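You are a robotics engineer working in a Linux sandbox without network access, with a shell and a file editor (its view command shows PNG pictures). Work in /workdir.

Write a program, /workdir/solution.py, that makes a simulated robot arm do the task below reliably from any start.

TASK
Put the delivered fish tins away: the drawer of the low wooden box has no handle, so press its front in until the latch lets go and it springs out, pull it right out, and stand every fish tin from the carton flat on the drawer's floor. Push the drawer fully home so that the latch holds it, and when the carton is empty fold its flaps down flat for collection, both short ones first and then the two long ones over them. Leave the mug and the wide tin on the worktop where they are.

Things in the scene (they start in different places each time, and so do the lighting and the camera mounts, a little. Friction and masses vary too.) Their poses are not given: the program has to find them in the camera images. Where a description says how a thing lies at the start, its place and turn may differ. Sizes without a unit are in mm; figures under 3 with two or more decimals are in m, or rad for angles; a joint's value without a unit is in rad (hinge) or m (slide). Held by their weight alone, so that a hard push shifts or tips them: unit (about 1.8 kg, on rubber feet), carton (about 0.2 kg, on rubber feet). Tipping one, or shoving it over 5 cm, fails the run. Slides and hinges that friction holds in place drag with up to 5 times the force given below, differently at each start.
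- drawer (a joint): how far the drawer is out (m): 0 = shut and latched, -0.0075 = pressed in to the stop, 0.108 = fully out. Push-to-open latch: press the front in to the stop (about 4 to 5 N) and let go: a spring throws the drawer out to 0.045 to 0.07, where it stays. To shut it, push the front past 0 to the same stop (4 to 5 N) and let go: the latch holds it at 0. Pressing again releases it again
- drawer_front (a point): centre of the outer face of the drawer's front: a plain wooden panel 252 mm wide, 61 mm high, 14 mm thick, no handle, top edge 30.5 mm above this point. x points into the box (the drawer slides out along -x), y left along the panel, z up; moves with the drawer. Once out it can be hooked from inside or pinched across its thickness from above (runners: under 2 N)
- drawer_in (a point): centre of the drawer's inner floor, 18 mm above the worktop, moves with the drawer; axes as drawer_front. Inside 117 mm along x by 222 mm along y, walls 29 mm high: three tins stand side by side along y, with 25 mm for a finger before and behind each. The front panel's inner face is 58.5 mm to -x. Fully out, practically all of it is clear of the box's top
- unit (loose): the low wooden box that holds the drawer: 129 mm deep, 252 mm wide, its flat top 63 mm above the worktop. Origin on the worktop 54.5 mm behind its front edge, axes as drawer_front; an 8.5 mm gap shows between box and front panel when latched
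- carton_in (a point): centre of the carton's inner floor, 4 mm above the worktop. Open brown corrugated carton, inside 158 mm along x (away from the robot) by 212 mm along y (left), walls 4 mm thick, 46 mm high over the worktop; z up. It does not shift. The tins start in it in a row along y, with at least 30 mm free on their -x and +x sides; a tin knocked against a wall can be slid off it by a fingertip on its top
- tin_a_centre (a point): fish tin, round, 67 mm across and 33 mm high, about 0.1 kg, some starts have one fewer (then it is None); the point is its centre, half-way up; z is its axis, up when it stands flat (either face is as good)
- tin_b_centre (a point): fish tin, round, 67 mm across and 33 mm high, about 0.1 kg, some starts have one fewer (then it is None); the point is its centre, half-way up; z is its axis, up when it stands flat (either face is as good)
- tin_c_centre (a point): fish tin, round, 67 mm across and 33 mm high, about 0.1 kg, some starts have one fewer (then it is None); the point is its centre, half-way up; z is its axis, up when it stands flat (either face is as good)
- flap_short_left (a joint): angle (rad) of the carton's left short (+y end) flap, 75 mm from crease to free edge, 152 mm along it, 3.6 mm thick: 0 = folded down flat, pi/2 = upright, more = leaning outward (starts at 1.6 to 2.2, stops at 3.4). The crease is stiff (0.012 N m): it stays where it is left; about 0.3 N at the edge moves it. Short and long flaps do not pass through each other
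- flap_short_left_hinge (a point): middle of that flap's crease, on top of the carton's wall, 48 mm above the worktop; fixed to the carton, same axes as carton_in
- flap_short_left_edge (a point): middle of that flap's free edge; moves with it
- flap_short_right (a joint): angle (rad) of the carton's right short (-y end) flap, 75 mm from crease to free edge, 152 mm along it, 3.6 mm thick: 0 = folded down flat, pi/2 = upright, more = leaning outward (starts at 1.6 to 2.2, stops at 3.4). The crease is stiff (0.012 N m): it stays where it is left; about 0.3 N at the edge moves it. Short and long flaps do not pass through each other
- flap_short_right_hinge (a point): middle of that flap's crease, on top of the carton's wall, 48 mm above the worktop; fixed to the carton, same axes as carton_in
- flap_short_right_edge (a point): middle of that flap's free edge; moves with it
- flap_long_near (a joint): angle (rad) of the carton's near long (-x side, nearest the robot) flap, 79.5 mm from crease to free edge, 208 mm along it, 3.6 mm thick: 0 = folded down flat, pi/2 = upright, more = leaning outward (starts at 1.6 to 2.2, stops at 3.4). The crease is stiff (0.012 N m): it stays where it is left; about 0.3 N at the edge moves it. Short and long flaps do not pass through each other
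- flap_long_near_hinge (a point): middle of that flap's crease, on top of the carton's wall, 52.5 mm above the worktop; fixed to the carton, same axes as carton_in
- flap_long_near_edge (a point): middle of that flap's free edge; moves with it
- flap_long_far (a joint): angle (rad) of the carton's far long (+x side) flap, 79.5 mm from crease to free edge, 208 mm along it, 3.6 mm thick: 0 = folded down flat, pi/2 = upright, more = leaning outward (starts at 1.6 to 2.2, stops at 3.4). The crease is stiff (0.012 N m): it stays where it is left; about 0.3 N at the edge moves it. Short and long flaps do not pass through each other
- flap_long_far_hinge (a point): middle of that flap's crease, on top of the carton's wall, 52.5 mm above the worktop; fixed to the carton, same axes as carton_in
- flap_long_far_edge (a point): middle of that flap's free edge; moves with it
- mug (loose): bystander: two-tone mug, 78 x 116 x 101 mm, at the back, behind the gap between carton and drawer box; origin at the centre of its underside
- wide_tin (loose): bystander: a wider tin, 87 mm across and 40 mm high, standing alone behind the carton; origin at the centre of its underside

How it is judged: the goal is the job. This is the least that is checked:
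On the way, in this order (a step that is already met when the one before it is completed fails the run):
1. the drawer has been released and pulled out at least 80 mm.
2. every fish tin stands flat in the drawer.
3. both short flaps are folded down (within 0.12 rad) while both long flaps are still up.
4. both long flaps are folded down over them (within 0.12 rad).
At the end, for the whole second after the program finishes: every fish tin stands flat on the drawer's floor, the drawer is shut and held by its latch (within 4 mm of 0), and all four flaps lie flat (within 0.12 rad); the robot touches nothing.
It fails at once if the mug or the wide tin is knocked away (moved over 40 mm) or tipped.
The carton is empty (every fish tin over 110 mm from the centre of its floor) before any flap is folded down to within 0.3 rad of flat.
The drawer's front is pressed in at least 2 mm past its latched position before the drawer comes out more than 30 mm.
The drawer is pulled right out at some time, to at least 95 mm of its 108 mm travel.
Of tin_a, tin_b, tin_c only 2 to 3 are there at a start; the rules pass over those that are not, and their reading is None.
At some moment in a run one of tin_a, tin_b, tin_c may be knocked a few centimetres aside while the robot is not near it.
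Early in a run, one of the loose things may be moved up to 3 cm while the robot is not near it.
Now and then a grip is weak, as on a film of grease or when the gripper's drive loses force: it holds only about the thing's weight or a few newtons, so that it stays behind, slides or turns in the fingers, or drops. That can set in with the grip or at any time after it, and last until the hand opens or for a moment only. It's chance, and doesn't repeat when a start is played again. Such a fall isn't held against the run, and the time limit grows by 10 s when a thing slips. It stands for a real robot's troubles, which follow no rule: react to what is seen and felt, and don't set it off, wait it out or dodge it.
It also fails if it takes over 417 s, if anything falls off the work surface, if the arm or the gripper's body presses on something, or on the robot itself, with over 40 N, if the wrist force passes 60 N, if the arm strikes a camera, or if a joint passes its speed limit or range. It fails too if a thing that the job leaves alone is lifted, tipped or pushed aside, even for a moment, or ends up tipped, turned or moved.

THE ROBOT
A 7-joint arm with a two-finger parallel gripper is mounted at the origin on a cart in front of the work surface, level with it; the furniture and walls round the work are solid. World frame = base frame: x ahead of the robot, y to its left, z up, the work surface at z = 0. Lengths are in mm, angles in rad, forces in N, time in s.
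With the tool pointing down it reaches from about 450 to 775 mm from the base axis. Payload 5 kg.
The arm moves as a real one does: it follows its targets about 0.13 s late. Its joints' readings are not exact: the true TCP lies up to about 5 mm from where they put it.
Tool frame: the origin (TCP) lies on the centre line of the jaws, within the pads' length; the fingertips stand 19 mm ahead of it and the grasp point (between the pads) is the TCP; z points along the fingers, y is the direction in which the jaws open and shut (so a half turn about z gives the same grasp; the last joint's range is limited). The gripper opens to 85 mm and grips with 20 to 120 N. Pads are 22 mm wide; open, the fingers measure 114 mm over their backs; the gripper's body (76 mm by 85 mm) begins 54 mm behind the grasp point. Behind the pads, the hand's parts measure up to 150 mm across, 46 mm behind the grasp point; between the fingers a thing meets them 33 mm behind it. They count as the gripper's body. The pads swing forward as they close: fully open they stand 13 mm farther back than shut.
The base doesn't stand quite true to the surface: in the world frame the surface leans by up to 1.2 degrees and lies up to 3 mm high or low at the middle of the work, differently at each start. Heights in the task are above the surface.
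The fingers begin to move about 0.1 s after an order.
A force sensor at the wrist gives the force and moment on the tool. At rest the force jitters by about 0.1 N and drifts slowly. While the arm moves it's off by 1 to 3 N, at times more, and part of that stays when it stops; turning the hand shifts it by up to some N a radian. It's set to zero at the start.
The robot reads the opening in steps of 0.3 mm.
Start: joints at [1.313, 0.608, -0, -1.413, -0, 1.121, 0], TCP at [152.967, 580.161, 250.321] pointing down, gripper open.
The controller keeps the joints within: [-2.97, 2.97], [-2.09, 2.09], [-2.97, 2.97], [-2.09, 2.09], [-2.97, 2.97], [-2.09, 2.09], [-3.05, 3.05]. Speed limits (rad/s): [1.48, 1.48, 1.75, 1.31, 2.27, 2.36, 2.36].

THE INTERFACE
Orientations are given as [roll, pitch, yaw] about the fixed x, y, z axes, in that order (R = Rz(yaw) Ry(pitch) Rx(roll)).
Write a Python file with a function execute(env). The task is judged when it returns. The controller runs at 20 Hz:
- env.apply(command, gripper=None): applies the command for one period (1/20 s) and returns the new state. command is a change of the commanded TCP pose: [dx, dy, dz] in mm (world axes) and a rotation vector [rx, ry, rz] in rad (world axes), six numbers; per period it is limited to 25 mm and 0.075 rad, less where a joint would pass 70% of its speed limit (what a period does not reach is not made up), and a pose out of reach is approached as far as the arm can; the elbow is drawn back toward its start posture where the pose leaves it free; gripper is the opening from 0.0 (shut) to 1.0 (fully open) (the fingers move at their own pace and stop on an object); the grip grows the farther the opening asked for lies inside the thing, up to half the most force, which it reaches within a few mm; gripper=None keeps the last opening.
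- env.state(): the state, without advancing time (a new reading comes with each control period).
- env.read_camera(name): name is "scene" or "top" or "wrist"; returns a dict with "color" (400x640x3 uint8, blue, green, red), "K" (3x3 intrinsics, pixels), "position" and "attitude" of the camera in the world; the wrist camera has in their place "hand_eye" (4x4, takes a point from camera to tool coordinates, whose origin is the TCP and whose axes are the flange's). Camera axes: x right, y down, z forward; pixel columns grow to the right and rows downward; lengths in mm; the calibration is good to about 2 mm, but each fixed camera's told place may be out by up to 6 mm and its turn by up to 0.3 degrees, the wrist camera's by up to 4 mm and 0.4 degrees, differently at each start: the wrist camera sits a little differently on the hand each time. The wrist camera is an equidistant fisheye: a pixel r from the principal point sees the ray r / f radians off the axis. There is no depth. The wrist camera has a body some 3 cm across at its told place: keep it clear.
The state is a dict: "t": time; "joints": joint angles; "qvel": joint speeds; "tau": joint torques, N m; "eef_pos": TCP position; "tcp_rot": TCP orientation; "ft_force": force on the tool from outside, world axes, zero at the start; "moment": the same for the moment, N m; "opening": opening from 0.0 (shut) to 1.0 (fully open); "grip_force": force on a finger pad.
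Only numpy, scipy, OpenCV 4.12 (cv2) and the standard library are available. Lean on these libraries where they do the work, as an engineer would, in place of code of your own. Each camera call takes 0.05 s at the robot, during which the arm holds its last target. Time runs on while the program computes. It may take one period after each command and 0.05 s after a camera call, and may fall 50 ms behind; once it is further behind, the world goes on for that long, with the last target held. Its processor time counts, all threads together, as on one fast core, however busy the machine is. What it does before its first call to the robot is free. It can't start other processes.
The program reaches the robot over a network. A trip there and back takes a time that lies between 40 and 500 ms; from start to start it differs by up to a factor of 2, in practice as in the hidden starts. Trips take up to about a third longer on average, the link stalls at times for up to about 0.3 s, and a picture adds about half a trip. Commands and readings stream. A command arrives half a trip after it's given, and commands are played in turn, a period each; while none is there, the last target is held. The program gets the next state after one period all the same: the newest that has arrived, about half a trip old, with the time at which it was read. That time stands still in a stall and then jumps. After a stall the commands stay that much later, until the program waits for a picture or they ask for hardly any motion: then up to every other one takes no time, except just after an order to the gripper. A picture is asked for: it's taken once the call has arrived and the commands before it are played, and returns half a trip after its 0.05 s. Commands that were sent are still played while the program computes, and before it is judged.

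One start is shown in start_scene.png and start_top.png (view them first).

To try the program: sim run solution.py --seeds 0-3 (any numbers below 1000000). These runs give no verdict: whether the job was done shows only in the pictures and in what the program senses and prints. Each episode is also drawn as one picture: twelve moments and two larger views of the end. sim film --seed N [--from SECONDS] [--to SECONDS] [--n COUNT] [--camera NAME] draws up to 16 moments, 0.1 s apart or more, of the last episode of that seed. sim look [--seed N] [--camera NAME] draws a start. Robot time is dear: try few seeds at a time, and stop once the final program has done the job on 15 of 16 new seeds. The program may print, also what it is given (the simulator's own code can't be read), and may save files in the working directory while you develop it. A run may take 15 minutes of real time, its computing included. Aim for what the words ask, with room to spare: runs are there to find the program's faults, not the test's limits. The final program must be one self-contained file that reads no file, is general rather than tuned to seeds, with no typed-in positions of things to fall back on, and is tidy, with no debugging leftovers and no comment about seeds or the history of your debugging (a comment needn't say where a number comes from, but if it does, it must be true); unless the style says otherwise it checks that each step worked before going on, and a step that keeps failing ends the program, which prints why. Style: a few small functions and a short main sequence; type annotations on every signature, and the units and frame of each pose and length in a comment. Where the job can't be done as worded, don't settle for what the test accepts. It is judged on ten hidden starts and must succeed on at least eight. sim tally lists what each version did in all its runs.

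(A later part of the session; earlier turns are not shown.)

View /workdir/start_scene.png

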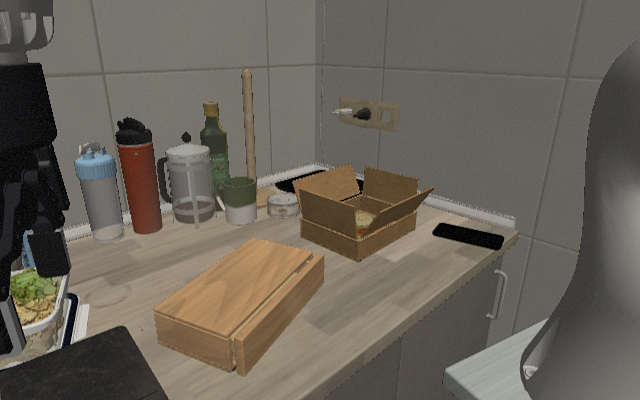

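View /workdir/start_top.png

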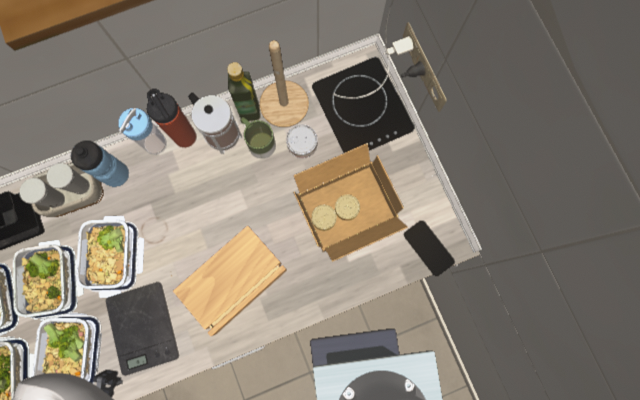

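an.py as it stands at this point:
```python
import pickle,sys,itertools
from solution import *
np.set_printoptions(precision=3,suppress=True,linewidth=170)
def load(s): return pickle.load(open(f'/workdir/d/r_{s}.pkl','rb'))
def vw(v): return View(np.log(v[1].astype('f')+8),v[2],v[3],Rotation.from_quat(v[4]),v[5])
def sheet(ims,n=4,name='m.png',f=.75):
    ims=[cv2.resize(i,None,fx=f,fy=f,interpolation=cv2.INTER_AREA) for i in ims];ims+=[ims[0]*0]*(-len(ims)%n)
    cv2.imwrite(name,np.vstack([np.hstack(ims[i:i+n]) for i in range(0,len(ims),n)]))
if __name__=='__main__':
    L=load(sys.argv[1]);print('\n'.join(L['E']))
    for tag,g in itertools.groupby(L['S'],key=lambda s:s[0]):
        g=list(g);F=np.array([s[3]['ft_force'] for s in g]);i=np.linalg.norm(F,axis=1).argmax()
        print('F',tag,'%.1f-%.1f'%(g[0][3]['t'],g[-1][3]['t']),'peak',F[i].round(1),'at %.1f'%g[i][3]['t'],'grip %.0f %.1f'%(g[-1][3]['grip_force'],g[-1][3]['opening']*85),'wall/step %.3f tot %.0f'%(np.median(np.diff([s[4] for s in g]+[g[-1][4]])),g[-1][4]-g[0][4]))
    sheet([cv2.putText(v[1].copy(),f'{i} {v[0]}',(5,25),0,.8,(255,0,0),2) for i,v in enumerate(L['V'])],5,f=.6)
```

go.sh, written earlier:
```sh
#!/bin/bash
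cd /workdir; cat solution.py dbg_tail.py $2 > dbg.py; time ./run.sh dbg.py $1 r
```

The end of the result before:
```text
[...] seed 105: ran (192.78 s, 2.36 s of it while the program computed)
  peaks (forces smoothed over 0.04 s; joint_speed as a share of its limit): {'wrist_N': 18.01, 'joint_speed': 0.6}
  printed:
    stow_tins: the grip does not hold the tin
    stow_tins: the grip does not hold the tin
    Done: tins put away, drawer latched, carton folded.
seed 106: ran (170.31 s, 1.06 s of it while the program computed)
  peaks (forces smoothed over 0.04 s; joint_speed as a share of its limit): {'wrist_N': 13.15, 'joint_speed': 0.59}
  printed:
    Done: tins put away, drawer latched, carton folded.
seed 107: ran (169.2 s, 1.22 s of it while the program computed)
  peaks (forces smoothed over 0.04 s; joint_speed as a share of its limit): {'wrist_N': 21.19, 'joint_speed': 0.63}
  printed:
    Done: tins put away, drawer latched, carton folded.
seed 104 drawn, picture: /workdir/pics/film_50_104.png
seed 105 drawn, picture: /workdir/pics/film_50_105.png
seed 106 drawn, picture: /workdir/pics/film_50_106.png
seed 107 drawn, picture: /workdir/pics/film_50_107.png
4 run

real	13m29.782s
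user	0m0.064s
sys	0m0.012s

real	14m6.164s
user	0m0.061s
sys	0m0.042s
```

```bash
cd /workdir; cp solution.py v2.py; python3 an.py 8 | grep "^F" | awk '{print $2,$3}' | tr '\n' ';'; cat > ends.py <<'E'
from an import *
import glob,os
ims=[]
for s in range(int(sys.argv[1]),int(sys.argv[2])+1):
    im=cv2.imread(max(glob.glob(f'pics/film_*_{s}.png'),key=os.path.getmtime))
    ims.append(cv2.putText(np.vstack([np.hstack([im[:225,:300],im[450:675,:300]]),im[675:,600:]]),str(s),(5,260),0,1,(0,255,255),2))
sheet(ims,4,f=.8)
E
python3 ends.py 100 107
```

View /workdir/m.png

```text
0.0-0.8 peak;calibrate 0.9-15.8;read_drawer 15.8-17.9;press_drawer 18.0-25.7;read_drawer 25.7-27.7;pull_drawer 27.9-34.7;read_drawer 34.7-36.6;stow_tins 36.7-39.3;swing_flap 39.3-46.4;stow_tins 46.5-49.5;pick_tin 49.7-54.5;held_lid 54.6-55.4;stow_tins 55.5-58.9;set_down 58.9-61.1;held_lid 61.2-62.0;set_down 62.1-69.1;stow_tins 69.2-74.3;pick_tin 74.5-79.3;held_lid 79.4-80.2;stow_tins 80.3-83.7;set_down 83.7-86.0;held_lid 86.0-86.8;set_down 86.9-94.4;stow_tins 94.5-99.6;pick_tin 99.7-104.5;held_lid 104.5-105.4;stow_tins 105.4-108.6;set_down 108.7-110.9;held_lid 110.9-111.8;set_down 111.8-119.1;stow_tins 119.2-121.8;read_drawer 121.9-123.4;press_drawer 123.5-133.8;read_drawer 133.9-135.9;135.9-138.4 peak;swing_flap 138.4-147.8;fold_flaps 147.9-150.7;swing_flap 150.8-160.5;fold_flaps 160.5-163.4;
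```

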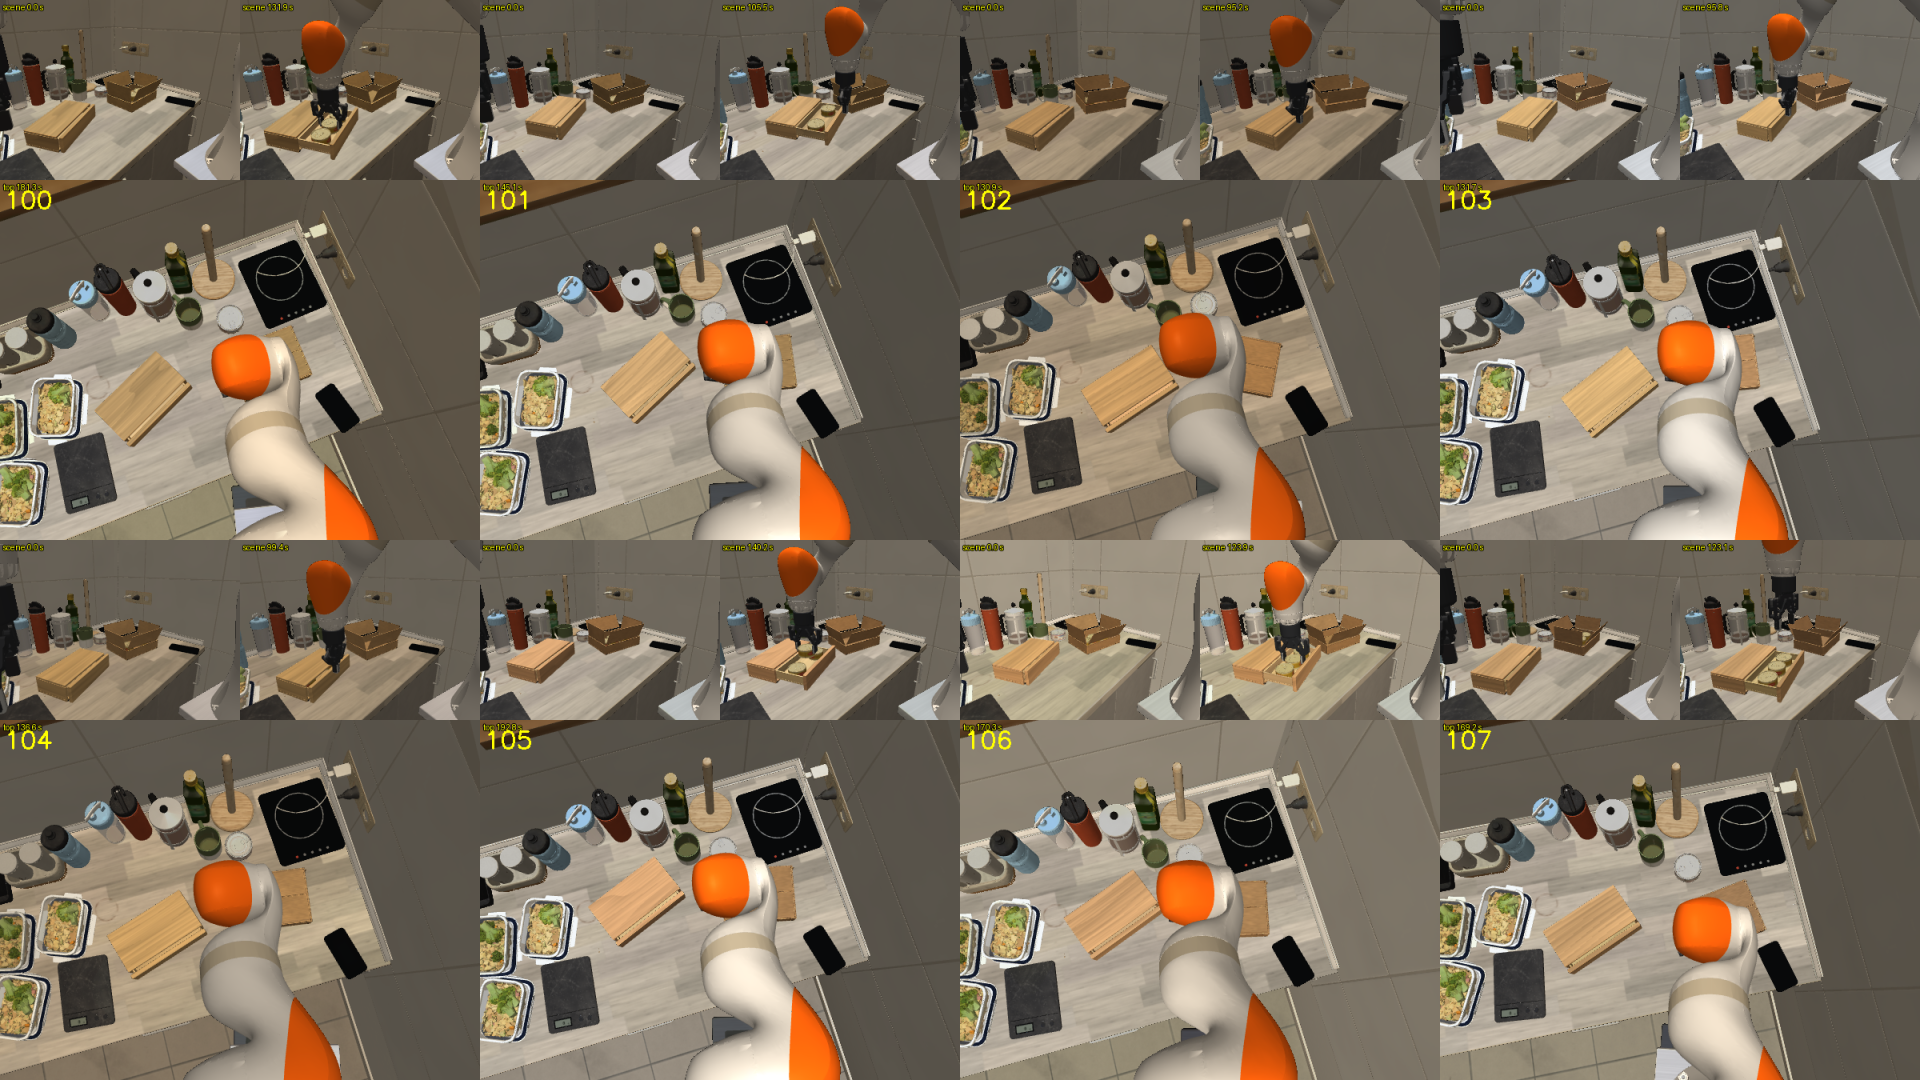

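```bash
cd /workdir && md5sum solution.py && nproc && uptime && cat solution.py
```

```bash
cd /workdir && sim tally | tail -30; cat ends.py; cat go.sh; cat dbg_tail.py; sim run --help
```

```text
f39b44729e47123fd0b6ccdef78ccac8  solution.py
4
 10:29:35 up  4:31,  0 users,  load average: 0.00, 0.01, 0.01
"""Put the fish tins from the carton into the push-to-open drawer, shut it and fold the carton.

Lengths are in mm, angles in rad, forces in N and times in s. Points are in the world (base) frame
unless a comment names another: "unit frame" and "carton frame" have the task's axes and their
origin on the worktop, at the unit's origin and under the carton's centre.
"""
from __future__ import annotations

from contextlib import suppress
from typing import Any, Callable, NamedTuple, Sequence

import cv2
import numpy as np
from scipy import ndimage
from scipy.optimize import least_squares
from scipy.signal import fftconvolve
from scipy.spatial.distance import cdist
from scipy.spatial.transform import Rotation

Array = np.ndarray
UP = np.array([0.0, 0.0, 1.0])

TIN_RADIUS, TIN_HEIGHT = 33.5, 33.0  # mm
UNIT_TOP, DRAWER_FLOOR = 63.0, 18.0  # mm, z in the unit frame
UNIT_FRONT, UNIT_BACK = -54.5, 74.5  # mm, x in the unit frame
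PANEL_OUTSIDE, PANEL_INSIDE, DRAWER_MIDDLE = -77.0, -63.0, -4.5  # mm, x in the unit frame when latched
DRAWER_STOP, DRAWER_TRAVEL = -7.5, 108.0  # mm out
CARTON_FLOOR = 4.0  # mm, z in the carton frame
DRAWER_WALL, CARTON_WALL = 29.0, 44.0  # mm above their floors
HALF_CARD = 1.8  # mm, half a flap's thickness

# Weights on log(blue, green, red), where the light's tint is only an offset.
BROWN = np.array([-1.0, 0.0, 1.0])
HUE_AND_SHADE = np.array([[0, 2.5, -2.5], [-0.6, 0.6, 0], [0, 0.15, 0]]).T


class Trouble(Exception):
    """A step did not work."""


class Flap(NamedTuple):
    name: str
    inward: Array  # unit vector from the crease to the carton's middle, carton frame
    hinge: Array  # mm, middle of the crease, carton frame
    length: float  # mm, crease to free edge
    width: float  # mm, along the crease
    clear: float  # rad, from this angle on it is out of the way of the hand


FLAPS = (Flap("left", np.array([0, -1, 0]), np.array([0, 108, 48.0]), 75.0, 152.0, 1.70),
         Flap("right", np.array([0, 1, 0]), np.array([0, -108, 48.0]), 75.0, 152.0, 1.70),
         Flap("far", np.array([-1, 0, 0]), np.array([81, 0, 52.5]), 79.5, 208.0, 1.90),
         Flap("near", np.array([1, 0, 0]), np.array([-81, 0, 52.5]), 79.5, 208.0, 1.90))


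# ---------------------------------------------------------------- shapes

# Points along the twelve edges of the unit cube, and the direction of the edge at each.
CUBE_POINTS = np.array([np.roll([t, a, b], axis) for axis in range(3) for a in (0, 1) for b in (0, 1)
                        for t in np.linspace(0.04, 0.96, 14)])
CUBE_TANGENTS = (CUBE_POINTS % 1 > 0).astype(float)


def block(x: Sequence[float], y: Sequence[float], z: Sequence[float]) -> Array:
    """A cuboid from its ranges (mm): rows are one corner and the three edge vectors."""
    low, high = np.transpose([x, y, z])
    return np.vstack([low, np.diag(high - low)])


def rectangle(half: Sequence[float], z: float) -> Array:
    """Points round a level rectangle with half sizes half (mm, x and y) at height z (mm)."""
    corners = np.array([[1, 1, 1], [1, -1, 1], [-1, -1, 1], [-1, 1, 1]]) * [*half, z]
    return np.vstack(np.linspace(corners, np.roll(corners, 1, axis=0), 70))


class Thing:
    """A shape with parameters q: origin (mm, world), roll, pitch, yaw (rad, world), then its joints."""

    def __init__(self, q: Sequence[float]) -> None:
        self.q = np.array(q, float)

    @property
    def rot(self) -> Rotation:
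        return Rotation.from_euler("xyz", self.q[3:6])

    def world(self, local: Any) -> Array:
        return self.q[:3] + self.rot.apply(local)

    def local(self, world: Array) -> Array:
        return self.rot.inv().apply(world - self.q[:3])

    def likeness(self, view: View, pixels: Array) -> Array:
        """Along rows of pixels, a measure of colour that is higher on it than around it."""
        return view.sample(pixels) @ BROWN

    def blocks(self) -> Array:
        """The cuboids it is made of (mm, own frame)."""
        raise NotImplementedError

    def points(self) -> Array:
        """Points on all its edges (mm, world)."""
        return self.world(np.vstack([b[0] + CUBE_POINTS @ b[1:] for b in self.blocks()]))

    def obstacles(self) -> Array:
        """Points (mm, world) that the hand must keep clear of."""
        return self.points()

    def outward(self, eye: Array) -> Array:
        """Per point, the direction (world) out of the outline seen from eye (mm, world); zero off the outline."""
        blocks, eye = self.blocks(), self.local(eye)
        rays = self.local(self.points()) - eye
        across = np.cross(rays, np.vstack(CUBE_TANGENTS @ blocks[:, 1:]))
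        across /= np.linalg.norm(across, axis=1, keepdims=True)
        to_cube = np.linalg.inv(blocks[:, 1:])
        start = (eye - blocks[:, :1]) @ to_cube
        hits = []
        for shift in (-0.2, 0.2):
            slope = (rays + shift * across) @ to_cube + 1e-12
            enter, leave = np.sort([-start / slope, (1 - start) / slope], axis=0)
            hits.append((enter.max(-1) < leave.min(-1)).any(0).astype(int))
        return self.rot.apply(across * (hits[0] - hits[1])[:, None])


class Unit(Thing):
    """The wooden box; q[6] is how far the drawer is out (mm)."""
    inside = (58.5, 111.0)  # mm, half the drawer's floor along x and y
    joint_spread = [8.0]  # mm

    def blocks(self) -> Array:
        out = self.q[6]
        return np.array([block((UNIT_FRONT, UNIT_BACK), (-126, 126), (2, UNIT_TOP)),
                         block((PANEL_OUTSIDE - out, PANEL_INSIDE - out), (-126, 126), (2, UNIT_TOP)),
                         block((PANEL_INSIDE - out, 59 - out), (-116, 116), (13, DRAWER_FLOOR + DRAWER_WALL))])

    def obstacles(self) -> Array:
        walls = self.floor().world(rectangle(self.inside, DRAWER_WALL))
        panel = rectangle((7, 126), UNIT_TOP) + [(PANEL_INSIDE + PANEL_OUTSIDE) / 2 - self.q[6], 0, 0]
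        top = [[x, y, UNIT_TOP] for x in np.linspace(UNIT_FRONT, UNIT_BACK, 14) for y in np.linspace(-126, 126, 26)]
        return np.vstack([self.points(), walls, self.world(panel), self.world(top)])

    def floor(self) -> Thing:
        """The frame at the centre of the drawer's floor."""
        return Thing([*self.world([DRAWER_MIDDLE - self.q[6], 0, DRAWER_FLOOR]), *self.q[3:6]])


class Carton(Thing):
    """The carton; q[6:] are the angles of FLAPS (rad)."""
    inside = (79.0, 106.0)  # mm, half the floor along x and y
    joint_spread = [0.1] * 4  # rad

    def blocks(self) -> Array:
        blocks = [block((-83, 83), (-110, 110), (1, CARTON_FLOOR + CARTON_WALL))]
        for flap, angle in zip(FLAPS, self.q[6:]):
            along, crease = flap.inward * np.cos(angle) + UP * np.sin(angle), np.cross(flap.inward, UP)
            edges = np.array([flap.length * along, flap.width * crease, 2 * HALF_CARD * np.cross(along, crease)])
            blocks.append(np.vstack([flap.hinge - edges[1:].sum(0) / 2, edges]))
        return np.array(blocks)

    def obstacles(self) -> Array:
        return np.vstack([self.points(), self.floor().world(rectangle(self.inside, CARTON_WALL))])

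    def floor(self) -> Thing:
        """The frame at the centre of the carton's floor."""
        return Thing([*self.world([0, 0, CARTON_FLOOR]), *self.q[3:6]])


class Lid(Thing):
    """The upper face of a fish tin, with the origin at its centre."""
    spokes = np.array([[np.cos(a), np.sin(a), 0] for a in np.linspace(0, 2 * np.pi, 60, endpoint=False)])

    def __init__(self, q: Sequence[float], flat: bool = False) -> None:
        super().__init__(q)
        self.flat = flat  # known to stand flat on a floor

    def colour(self, view: View) -> Array:
        return np.median(np.nan_to_num(view.sample(view.project(self.world(15 * self.spokes))[None])[0]), axis=0)

    def likeness(self, view: View, pixels: Array) -> Array:
        difference = np.linalg.norm((view.sample(pixels) - self.colour(view)) @ HUE_AND_SHADE, axis=-1)
        return ndimage.grey_closing(-0.3 * np.tanh(difference / 0.3), (1, 19))  # bridges the groove inside the rim

    def points(self) -> Array:
        return self.world(TIN_RADIUS * self.spokes)

    def outward(self, eye: Array) -> Array:
        return self.rot.apply(self.spokes)


# ---------------------------------------------------------------- seeing

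class View(NamedTuple):
    image: Array  # log of blue, green, red
    K: Array  # intrinsics, pixels
    eye: Array  # mm, world
    rot: Rotation  # camera to world
    fisheye: bool

    def shifted(self, fix: Array) -> View:
        """The view with its camera moved by fix: mm and a rotation vector in rad, camera frame."""
        return self._replace(eye=self.eye + self.rot.apply(fix[:3]), rot=self.rot * Rotation.from_rotvec(fix[3:]))

    def project(self, points: Array) -> Array:
        """The pixels (column, row) of points (mm, world)."""
        p = (points - self.eye) @ self.rot.as_matrix()
        off_axis = np.linalg.norm(p[..., :2], axis=-1, keepdims=True) + 1e-9
        scale = np.arctan2(off_axis, p[..., 2:]) / off_axis if self.fisheye else 1 / p[..., 2:]
        return p[..., :2] * scale * self.K[0, 0] + self.K[:2, 2]

    def sample(self, pixels: Array) -> Array:
        """The colours at a grid of pixels; NaN outside the picture."""
        return cv2.remap(self.image, pixels.astype(np.float32), None, cv2.INTER_LINEAR, borderValue=[np.nan] * 3)


def make_view(shot: dict[str, Array], state: dict[str, Any]) -> View:
    """A camera's answer as a View; state places the wrist camera."""
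    image = np.log(shot["color"].astype(np.float32) + 8)
    if "hand_eye" not in shot:
        return View(image, shot["K"], shot["position"], Rotation.from_euler("xyz", shot["attitude"]), False)
    tool, mount = Rotation.from_euler("xyz", state["tcp_rot"]), shot["hand_eye"]
    return View(image, shot["K"], state["eef_pos"] + tool.apply(mount[:3, 3]),
                tool * Rotation.from_matrix(mount[:3, :3]), True)


def match_outline(thing: Thing, view: View, reach: int) -> tuple[Array, Array, Array, Array]:
    """Seek, within reach pixels across the thing's outline, where its colour ends.

    Returns the points' indices, their normals in the picture, the edge pixels and the edges' distances (pixels).
    """
    points, outward = thing.points(), thing.outward(view.eye)
    pixels = view.project(points)
    index = np.flatnonzero(outward.any(1) & np.isfinite(view.sample(pixels[None])[0, :, 0]))
    if not len(index):
        raise Trouble(f"the {type(thing).__name__.lower()} is out of view")
    index = index[np.unique(pixels[index] // 5, axis=0, return_index=True)[1]]  # so that short edges count less
    pixels = pixels[index]
    normals = view.project((points + outward)[index]) - pixels
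    normals /= np.linalg.norm(normals, axis=1, keepdims=True)
    steps = np.arange(-reach - 3, reach + 3.1, 0.25)
    profiles = thing.likeness(view, pixels[:, None] + steps[:, None] * normals[:, None])
    fall = np.nan_to_num(-4 * ndimage.gaussian_filter1d(profiles, 4, order=1, truncate=3))
    best = np.argmax(fall * np.exp(-(steps / reach) ** 2), axis=1)
    found = fall[np.arange(len(best)), best] > 0.025
    return index, normals * found[:, None], pixels + steps[best, None] * normals, np.where(found, steps[best], np.inf)


def fit(thing: Thing, views: Sequence[View], spread: Sequence[float], reaches: Sequence[int] = (50, 30, 15, 8, 4, 3),
        camera_spread: Sequence[float] = (0,) * 6) -> tuple[float, Array]:
    """Move thing.q until its outline lies on the one in the views.

    The spreads say how far each parameter of the thing and of View.shifted may be out (0 = known).
    Returns the share of the outline that was found and the camera's fix.
    """
    prior, scale = np.r_[thing.q, np.zeros(6)], np.r_[spread, camera_spread]
    basis = np.diag(scale)[scale > 0]
    x, fix = np.zeros(len(basis)), np.zeros(6)

    def misfit(x: Array, matches: list[tuple[Array, ...]], noise: float) -> Array:
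        q = prior + x @ basis
        points = type(thing)(q[:-6]).points()
        gaps = np.concatenate([((view.shifted(q[-6:]).project(points[index]) - edges) * normals).sum(1)
                               for view, (index, normals, edges, _) in zip(views, matches)]) / noise
        return np.r_[np.sign(gaps) * np.sqrt(np.log1p(gaps ** 2)), x]  # Cauchy loss, but not on the prior

    for reach in reaches:
        matches = [match_outline(thing, view.shifted(fix), reach) for view in views]
        x = least_squares(misfit, x, args=(matches, reach / 5), method="lm", ftol=1e-3).x
        thing.q, fix = np.split(prior + x @ basis, [-6])
    distances = np.concatenate([match_outline(thing, view.shifted(fix), 4)[3] for view in views])
    return float(np.mean(np.abs(distances) < 1.6)), fix


AHEAD, AHEAD_HALF = Thing([450, 0, 0, 0, 0, 0]), (450, 800)  # mm, world: all that the arm can reach ahead of it


def ground_plan(view: View, frame: Thing, half: Sequence[float], height: float) -> tuple[Array, Array]:
    """A 2 mm grid (mm, world) out to half (mm, x and y) at height (mm) in a frame, and the colours seen at it."""
    axes = np.meshgrid(np.arange(-half[0], half[0], 2.0), np.arange(-half[1], half[1], 2.0), height, indexing="ij")
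    grid = frame.q[:3] + np.concatenate(axes, axis=-1) @ frame.rot.as_matrix().T
    return grid, view.sample(view.project(grid))


def find_boxes(top: View) -> tuple[Unit, Carton]:
    """Find the unit and the carton from above, as the brown patches of their sizes; both face the robot."""
    grid, colours = ground_plan(top, AHEAD, AHEAD_HALF, UNIT_TOP)
    brown = colours @ BROWN
    radius = np.linalg.norm(grid[..., :2], axis=-1)
    mask = ndimage.binary_fill_holes(brown > np.nanmedian(brown[(radius > 450) & (radius < 775)]) + 0.28)
    disc = cv2.getStructuringElement(cv2.MORPH_ELLIPSE, (31, 31))
    labels, count = ndimage.label(cv2.morphologyEx(mask.astype(np.uint8), cv2.MORPH_OPEN, disc))
    if count < 2:
        raise Trouble("the top camera does not show both the unit and the carton")
    patches = [cv2.minAreaRect(grid[labels == i + 1][:, :2].astype(np.float32)) for i in range(count)]

    def pose(size: Sequence[float]) -> list[float]:
        (x, y), _, degrees = min(patches, key=lambda patch: np.abs(np.sort(patch[1]) - size).sum())
        turns = np.round((np.radians(degrees) - np.arctan2(y, x)) / (np.pi / 2))
        return [x, y, 0, 0, 0, np.radians(degrees) - turns * np.pi / 2]

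    unit, carton = Unit(pose((155, 252)) + [0]), Carton(pose((245, 260)) + [1.9] * 4)
    for thing, joints in ((unit, [0]), (carton, [0.3] * 4)):
        fit(thing, [top], [20, 20, 0, 0, 0, 0.1] + [0] * len(joints), (20, 12))
        if fit(thing, [top], [20, 20, 0, 0, 0, 0.1] + joints, (12, 8, 4, 3))[0] < 0.5:
            raise Trouble(f"the top camera does not show the {type(thing).__name__.lower()}")
    return unit, carton


def best_fit(guesses: Sequence[Thing], views: Sequence[View], spread: Sequence[float],
< truncated lines 311-660 >
...cannot make out how a tin lies")
    if lid.rot.apply(UP)[2] < 0.5:
        raise Trouble("a tin lies on its side")
    return lid


def held_lid(arm: Arm) -> Lid:
    """See how the tin sits between the fingers: it may have slid down, or lean about the jaws' axis."""
    view = arm.view()
    if not arm.holding():
        raise Trouble("the tin is not in the hand")
    for pitches, spread in (([0], 0), ([0.4, -0.4], 0.2)):
        guesses = [Lid([*(arm.tip - arm.rot.apply((GRASP_DEPTH - slid) * UP)), 0, pitch, arm.yaw])
                   for slid in (2, 14) for pitch in pitches]
        share, lid = best_fit(guesses, [view], [4, 4, 6, 0, spread, 0], (20, 10, 5, 3))
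        if share > 0.55:
            return lid
    raise Trouble("cannot see how the tin sits in the hand")


def grasp_point(lid: Lid) -> Array:
    """Where the tip goes (mm, world); higher for a tin whose height is only known from pictures."""
    return lid.world([0, 0, -TIN_HEIGHT / 2]) + (TIN_HEIGHT / 2 - GRASP_DEPTH + (0 if lid.flat else 4)) * UP


def jaws_across(point: Array, floor: Thing) -> float:
    """The hand's yaw (rad, world) at point (mm, world): jaws along the floor's x, camera toward its middle."""
    return floor.q[5] - np.copysign(SIDEWAYS, floor.local(point)[1])


def roomy_yaw(lid: Lid, around: Sequence[Thing], back: float = 0.0, stroke: Array = 0 * UP) -> float | None:
    """The hand's yaw (rad, world) with most room between the things around a tin, if there is enough.

    The hand is set back (mm, along the tool's x) from the tin's axis, and needs room after stroke (mm, world) too.
    """
    obstacles = np.vstack([thing.obstacles() - shift for thing in around for shift in (0, stroke)]) - grasp_point(lid)
    obstacles = obstacles[np.hypot(*obstacles[:, :2].T) > TIN_RADIUS - 5]  # not what the tin rests on
    turns = SIDEWAYS * np.linspace(-1.5, 1.5, 49)
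    yaws, room = around[0].q[5] + turns, []
    for yaw in yaws:
        points = Rotation.from_euler("z", -yaw).apply(obstacles)[:, None] + [back, 0, 0]
        beside = np.max(np.abs(points[..., :2] - HAND_PARTS[:, :2]) - HAND_PARTS[:, 2:4], axis=-1)
        room.append(beside[points[..., 2] > HAND_PARTS[:, 4]].min(initial=25))
    return yaws[np.argmax(room - 0.2 * np.abs(turns))] if max(room) > 3 else None


def close_on(arm: Arm, lid: Lid, yaw: float, back: float = 0.0) -> None:
    """Grasp a tin with the hand at yaw (rad, world), set back (mm, along the tool's x) from its axis."""
    grasp = grasp_point(lid) - back * np.array([np.cos(yaw), np.sin(yaw), 0])
    width = 2 * np.sqrt(TIN_RADIUS ** 2 - max(abs(back) - HALF_PAD, 0) ** 2)
    arm.grip(PICK_OPENING)
    arm.travel(grasp, yaw)
    arm.move([grasp + 40 * UP, grasp], speed=[180, 40], limit=10)
    arm.settle()
    for squeeze in (0, 0, 1, 2, 3, 4, 5, 6, 9):
        arm.grip(width - squeeze, lift=0.2)  # the pads swing forward and would press the tin on the floor


def pick_tin(arm: Arm, lid: Lid, yaw: float) -> None:
    """Grasp a tin with the hand at yaw (rad, world), and see that it comes along."""
    close_on(arm, lid, yaw)
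    arm.move(arm.tip + 10 * UP, speed=40, limit=35)
    lifted = held_lid(arm).q[2] - lid.q[2]
    if lid.flat and (lifted < 5 or arm.state["grip_force"] < 20):
        arm.move(arm.tip - max(lifted - 2, 0) * UP, speed=20)
        arm.grip(PICK_OPENING)
        arm.wait(0.4)
        raise Trouble("the grip does not hold the tin")


def set_down(arm: Arm, spot: Array, floor: Thing) -> None:
    """Stand the held tin on spot (mm, world) of a floor, allowing for how it sits in the hand."""
    arm.travel(spot, jaws_across(spot, floor))
    arm.move(spot + 65 * UP, speed=180)
    lid = held_lid(arm)
    lowest = lid.world(TIN_RADIUS * lid.spokes - TIN_HEIGHT * UP)[:, 2].min()
    goal = arm.tip + spot - np.r_[lid.world([0, 0, -TIN_HEIGHT / 2])[:2], lowest]
    arm.move([[*goal[:2], arm.tip[2]], goal + 4 * UP], speed=45, limit=6)
    arm.feel(-8 * UP, 1.5)  # a weak grip yields before the floor is felt, so the next look is the check
    arm.grip(2 * TIN_RADIUS + 7)
    arm.wait(0.3)
    arm.move(arm.tip + 40 * UP, speed=100)


def slide_tin(arm: Arm, lid: Lid, yaw: float, stroke: Array) -> None:
    """Draw a tin by stroke (mm, world), the fingertips at yaw (rad, world) on the rear of its lid lest it tip."""
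    direction = stroke / np.linalg.norm(stroke)
    rear = lid.q[:3] - (13 if lid.flat else 0) * direction
    arm.grip(0)
    arm.travel(rear, yaw)
    arm.move(rear + (2.5 if lid.flat else 12) * UP, speed=150, limit=10)
    if not arm.feel(-18 * UP, 3.0, speed=1.0):
        raise Trouble("the tin's lid is not where it was seen")
    # Friction bends the arm off the lid when it drags toward the base, and onto it when it drags away.
    pressed = arm.tip - np.interp(direction @ rear / np.linalg.norm(rear), (-1, 0, 1), (0.45, 0.12, 0.03)) * UP
    with suppress(Trouble):  # if the tin sticks, the next look shows how far it came
        arm.move([pressed, pressed + stroke], speed=[2, 9], limit=18)


def shift_tin(arm: Arm, lid: Lid, around: Sequence[Thing], stroke: Array) -> None:
    """Move a tin by stroke (mm, world), pinched off its axis if the things around demand it, or else by its lid."""
    for back in (0, 12, -12, 18, -18, 24, -24):
        if (yaw := roomy_yaw(lid, around, back, stroke)) is not None:
            close_on(arm, lid, yaw, back)
            with suppress(Trouble):  # let go wherever it stops; the next look shows how far it came
                arm.move(arm.tip + stroke, speed=50)
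            arm.grip(PICK_OPENING)
            arm.wait(0.4)
            return arm.rise()
    slide_tin(arm, lid, around[0].q[5], stroke)


def fetch_tin(arm: Arm, box: Unit | Carton, lids: list[Lid]) -> None:
    """Pick one of the tins seen in a box, first moving it off the wall if the fingers have no room."""
    floor = box.floor()
    for _ in range(3):
        lid, *others = sorted(lids, key=lambda lid: (lid.flat, abs(floor.local(lid.q[:3])[0])))
        lid = measure_lean(arm, lid)
        x, y, _ = floor.local(grasp_point(lid))
        fits = abs(x) + PICK_OPENING / 2 + FINGER + 3 < box.inside[0]
        yaw = jaws_across(lid.q[:3], floor) if fits else roomy_yaw(lid, [box, *others])
        if yaw is not None:
            return pick_tin(arm, lid, yaw)
        shift_tin(arm, lid, [box, *others], floor.rot.apply([-0.8 * x, -0.15 * y, 0]))
        if not (lids := read_tins(arm, box)):
            break
    raise Trouble("the tin does not come off the wall")


# ---------------------------------------------------------------- dropped tins

def find_labels(view: View, floor: Thing, inside: Sequence[float]) -> list[Thing]:
    """Frames on the vivid labels seen over a floor, with x along the tin's axis; inside is as in find_lids."""
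    grid, colours = ground_plan(view, floor, inside, 1.5 * TIN_RADIUS)
    patches, count = ndimage.label(ndimage.binary_closing(colours @ BROWN > np.median(view.image @ BROWN) + 0.9))
    labels = []
    for i in range(count):
        points = grid[patches == i + 1]
        centre, size, degrees = cv2.minAreaRect(points[:, :2].astype(np.float32))
        if 16 < min(size) < 42 and 48 < max(size) < 80:
            labels.append(Thing([*centre, points[:, 2].mean(), 0, 0, np.radians(degrees + 90 * (size[0] > size[1]))]))
    return labels


def topple_tin(arm: Arm, label: Thing, unit: Unit, carton: Carton) -> bool:
    """If the label shows from straight above, its tin is on its side: push it over where there is more room."""
    floor = Thing([*(label.q[:3] - 1.5 * TIN_RADIUS * UP), 0, 0, arm.yaw])
    for label in find_labels(arm.look(floor, back=75), floor, (70, 70)):
        in_drawer = np.all(np.abs(unit.floor().local(label.q[:3])[:2]) < unit.inside)
        z = 6 + DRAWER_FLOOR * in_drawer
        paths = [label.world(np.linspace([-36 * side, 0, z], [8 * side, 0, z], 9)) for side in (1, -1)]
        obstacles = np.vstack([unit.obstacles(), carton.obstacles()])
        high = obstacles[obstacles[:, 2] > label.q[2] + z - 3]
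        paths = [path for path in paths if cdist(path[:, :2], high[:, :2]).min() > HALF_PAD + 5]
        if paths:
            path = max(paths, key=lambda path: cdist([2 * path[-1] - path[0]], obstacles).min())
            arm.grip(0)
            arm.travel(path[0], arm.yaw + (label.q[5] - arm.yaw + SIDEWAYS) % np.pi - SIDEWAYS)
            arm.move(path[[0, -1]], speed=[100, 40], limit=10)
            arm.rise()
            arm.grip(FULL_OPENING)
            return True
    return False


def find_stray(arm: Arm, unit: Unit, carton: Carton) -> Lid:
    """Find a dropped tin, on the worktop round the way from carton to drawer or on top of the unit."""
    x, y, z = (unit.floor().world(-DRAWER_FLOOR * UP) + carton.q[:3]) / 2
    worktop = Thing([x, y, z, *(unit.q[3:5] + carton.q[3:5]) / 2, np.arctan2(y, x)])
    unit_top = Thing([*unit.world([(UNIT_FRONT + UNIT_BACK) / 2, 0, UNIT_TOP]), *unit.q[3:6]])
    for floor, inside in ((worktop, (140, 300)), (unit_top, (65, 126))):
        view = arm.look(floor)
        if any(topple_tin(arm, label, unit, carton) for label in find_labels(view, floor, inside)):
            view = arm.look(floor)
        for lid in find_lids(view, floor, inside):
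            dark = lid.colour(view)[1] < np.median(view.image[..., 1]) - 0.5  # the mug
            behind = floor is worktop and carton.local(lid.q[:3])[0] > 120  # the wide tin
            if not dark and not behind and np.any(np.abs(unit.floor().local(lid.q[:3])[:2]) > unit.inside):
                return measure_lean(arm, lid)
    raise Trouble("a tin is missing")


def fetch_stray(arm: Arm, unit: Unit, carton: Carton) -> None:
    """Pick up a dropped tin, raising the nearest flap if that hangs over it."""
    lid = find_stray(arm, unit, carton)
    if roomy_yaw(lid, [unit, carton]) is None:
        swing_flap(arm, carton, cdist([flap.hinge for flap in FLAPS], [carton.local(lid.q[:3])]).argmin(), 1.3)
        arm.rise()
    if (yaw := roomy_yaw(lid, [unit, carton])) is None:
        raise Trouble("there is no room for the hand at the dropped tin")
    pick_tin(arm, lid, yaw)


# ---------------------------------------------------------------- filling the drawer

def read_stored(arm: Arm, unit: Unit, known: list[Lid]) -> list[Lid]:
    """The tins in the drawer; if the picture shows fewer than are known to stand there, those are kept."""
    seen, known = read_tins(arm, unit), [lid for lid in known if lid.flat]
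    missed = [lid for lid in known if all(np.linalg.norm(lid.q[:3] - other.q[:3]) > 45 for other in seen)]
    return seen + missed[:max(len(known) - len(seen), 0)]


def free_spot(stored: list[Lid], unit: Unit, count: int) -> Array | None:
    """The point (mm, world) on the drawer's middle line farthest from the stored tins, if a tin fits there."""
    end = unit.inside[1] - TIN_RADIUS - (4.0 if count == 3 else 8.0)
    spots = unit.floor().world(np.outer(np.linspace(end, -end, 301), [0, 1, 0]))
    room = np.min([np.linalg.norm((spots - lid.q[:3])[:, :2], axis=1) for lid in stored], axis=0, initial=np.inf)
    return spots[room.argmax()] if room.max() > 2 * TIN_RADIUS + 2.5 else None


def make_room(arm: Arm, unit: Unit, stored: list[Lid]) -> None:
    """Of the two outer tins in the drawer, move the one with more room to its end."""
    floor = unit.floor()
    end = unit.inside[1] - TIN_RADIUS - 3
    ys = np.array([floor.local(lid.q[:3])[1] for lid in stored])
    index, goal = (ys.argmax(), end) if ys.max() < -ys.min() else (ys.argmin(), -end)
    others = stored[:index] + stored[index + 1:]
    shift_tin(arm, stored[index], [unit, *others], floor.rot.apply([0, goal - ys[index], 0]))


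def store_tin(arm: Arm, unit: Unit, carton: Carton, stored: list[Lid], count: int) -> list[Lid]:
    """Stand the held tin in the drawer, or back in the carton if there is no room; returns the drawer's tins."""
    stored, floor = read_stored(arm, unit, stored), unit.floor()
    if not arm.holding():
        raise Trouble("the tin fell on the way")
    if (spot := free_spot(stored, unit, count)) is None:
        set_down(arm, carton.floor().q[:3], carton.floor())
        raise Trouble("the tins in the drawer leave no room")
    set_down(arm, spot, floor)
    return stored + [Lid([*(spot + TIN_HEIGHT * UP), *floor.q[3:6]], flat=True)]


def prepare_next(arm: Arm, unit: Unit, carton: Carton, waiting: list[Lid], stored: list[Lid], count: int) -> None:
    """Put right what is amiss in the drawer, or else pick up the next tin, from the carton or where it fell."""
    if unit.q[6] < DRAWER_TRAVEL - 4:
        open_drawer(arm, unit)
    elif not all(lid.flat for lid in stored):
        fetch_tin(arm, unit, stored)
    elif free_spot(stored, unit, count) is None:
        make_room(arm, unit, stored)
    elif lids := waiting or read_carton(arm, carton):
        fetch_tin(arm, carton, lids)
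    else:
        fetch_stray(arm, unit, carton)


def stow_tins(arm: Arm, unit: Unit, carton: Carton) -> None:
    """Move tins until all that the carton held stand flat in the drawer."""
    waiting, stored = attempt(read_carton, arm, carton), []
    count = len(waiting)
    if count not in (2, 3):
        raise Trouble(f"the carton shows {count} tins")
    for _ in range(count + 5):
        try:
            if not arm.holding():
                prepare_next(arm, unit, carton, waiting, stored, count)
            if arm.holding():
                stored = store_tin(arm, unit, carton, stored, count)
        except Trouble as trouble:
            print(f"stow_tins: {trouble}")
        waiting, stored = [], attempt(read_stored, arm, unit, stored)
        if sum(lid.flat for lid in stored) >= count:
            return
    raise Trouble("the tins could not all be stood in the drawer")


def check_empty(arm: Arm, carton: Carton) -> None:
    arm.grip(FULL_OPENING)
    if read_tins(arm, carton):
        raise Trouble("the carton is not empty")


# ---------------------------------------------------------------- the job

def attempt(step: Callable[..., Any], arm: Arm, *args: Any) -> Any:
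    """Run a step, starting it afresh from above after trouble."""
    for _ in range(3):
        try:
            return step(arm, *args)
        except Trouble as trouble:
            print(f"{step.__name__}: {trouble}")
            arm.rise()
    raise Trouble(f"{step.__name__} keeps failing")


def execute(env: Any) -> None:
    arm = Arm(env)
    try:
        unit, carton = find_boxes(arm.view("top"))
        attempt(calibrate, arm, unit)
        attempt(open_drawer, arm, unit)
        stow_tins(arm, unit, carton)
        attempt(shut_drawer, arm, unit)
        attempt(check_empty, arm, carton)
        attempt(fold_flaps, arm, carton, SHORT_FLAPS)
        attempt(fold_flaps, arm, carton, LONG_FLAPS)
        print("Done: tins put away, drawer latched, carton folded.")
    except Trouble as trouble:
        print(f"Stopped: {trouble}")
```

```text
versions 1-4: 21 runs
version 5, dbg.py: 1 runs, on seeds 6; peak wrist force 22 N, highest fall 107 mm, largest shift of a thing to be left alone 0 mm
version 6, dbg.py: 1 runs, on seeds 6; peak wrist force 22 N, highest fall 1 mm, largest shift of a thing to be left alone 0 mm
version 7, dbg.py: 2 runs, on seeds 7,10; peak wrist force 20 N, highest fall 0 mm, largest shift of a thing to be left alone 0 mm
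version 8, dbg.py: 1 runs, on seeds 10; peak wrist force 15 N, highest fall 0 mm, largest shift of a thing to be left alone 0 mm
version 9, dbg.py: 1 runs, on seeds 3; peak wrist force 32 N, highest fall 112 mm, largest shift of a thing to be left alone 0 mm
version 10, dbg.py: 2 runs, on seeds 8,12; peak wrist force 61 N, highest fall 133 mm, largest shift of a thing to be left alone 0 mm
version 11, dbg.py: 1 runs, on seeds 12; peak wrist force 21 N, highest fall 108 mm, largest shift of a thing to be left alone 0 mm
version 12, dbg.py: 2 runs, on seeds 1,12; peak wrist force 62 N, highest fall 117 mm, largest shift of a thing to be left alone 0 mm
version 13, dbg.py: 4 runs, on seeds 20-23; peak wrist force 22 N, highest fall 0 mm, largest shift of a thing to be left alone 0 mm
version 14, dbg.py: 4 runs, on seeds 20-23; peak wrist force 20 N, highest fall 0 mm, largest shift of a thing to be left alone 0 mm
version 15, dbg.py: 2 runs, on seeds 8,21; peak wrist force 15 N, highest fall 0 mm, largest shift of a thing to be left alone 0 mm
version 16, solution.py as it stands: 8 runs, on seeds 100-107; peak wrist force 21 N, highest fall 0 mm, largest shift of a thing to be left alone 0 mm
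from an import *
import glob,os
ims=[]
for s in range(int(sys.argv[1]),int(sys.argv[2])+1):
    im=cv2.imread(max(glob.glob(f'pics/film_*_{s}.png'),key=os.path.getmtime))
    ims.append(cv2.putText(np.vstack([np.hstack([im[:225,:300],im[450:675,:300]]),im[675:,600:]]),str(s),(5,260),0,1,(0,255,255),2))
sheet(ims,4,f=.8)
#!/bin/bash
cd /workdir; cat solution.py dbg_tail.py $2 > dbg.py; time ./run.sh dbg.py $1 r

# ---- development wrapper
import pickle as _p,time as _t
np.set_printoptions(precision=3,suppress=True,linewidth=170)
_L=dict(V=[],S=[],F=[],E=[]);_tag=['']
def _say(*a): _L['E'].append('%.1f '%(_L['S'][-1][3]['t'] if _L['S'] else 0)+' '.join(str(x) for x in a))
def _wrap(n):
    f=globals()[n]
    def g(*a,**k):
        _tag.append(n);_say('>',n)
        try: return f(*a,**k)
        except Trouble as e: _say('TROUBLE',n,e);raise
        finally: _tag.pop()
    g.__name__=n;globals()[n]=g
for _n in 'calibrate press_drawer read_drawer pull_drawer swing_flap survey_carton fold_flaps slide_tin pick_tin shift_tin set_down held_lid stow_tins find_stray topple_tin'.split():
    if _n in globals(): _wrap(_n)
_fit=fit
def fit(t,v,sp,*a,**k):
    q0=t.q.copy();r=_fit(t,v,sp,*a,**k);_say('  fit',type(t).__name__,'v%d'%(len(_L['V'])-1),len(v),'%.2f'%r[0],t.q,r[1] if r[1].any() else '')
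    _L['F'].append((type(t).__name__,len(_L['V'])-1,q0,t.q.copy(),r[0]));return r
_st,_vw,_fe=Arm.step,Arm.view,Arm.feel
def _step(s,*a):
    _st(s,*a);_L['S'].append((_tag[-1],s.tip,s.yaw,s.state,_t.time()))
def _view(s,*a):
    v=_vw(s,*a);_L['V'].append((_tag[-1],np.round(np.exp(v.image)-8).astype('u1'),v.K,v.eye,v.rot.as_quat(),v.fisheye,s.tip,s.state['t']));return v
def _feel(s,st,*a,**k):
    p=s.tip;r=_fe(s,st,*a,**k);_say('  feel',r,'%.2f'%((s.tip-p)@st/np.linalg.norm(st)),s.tip);return r
Arm.step,Arm.view,Arm.feel=_step,_view,_feel
_ex=execute
def execute(env):
    import time;t0=time.time()
    try: _ex(env)
    finally:
        k=int(_L['V'][0][1].sum());print('KEY',k,'wall',round(time.time()-t0));_p.dump(_L,open('/workdir/d/k_%d.pkl'%k,'wb'))
usage: sim run [-h] [--seeds SEEDS] [--film] program

positional arguments:
  program

options:
  -h, --help     show this help message and exit
  --seeds SEEDS
  --film
```

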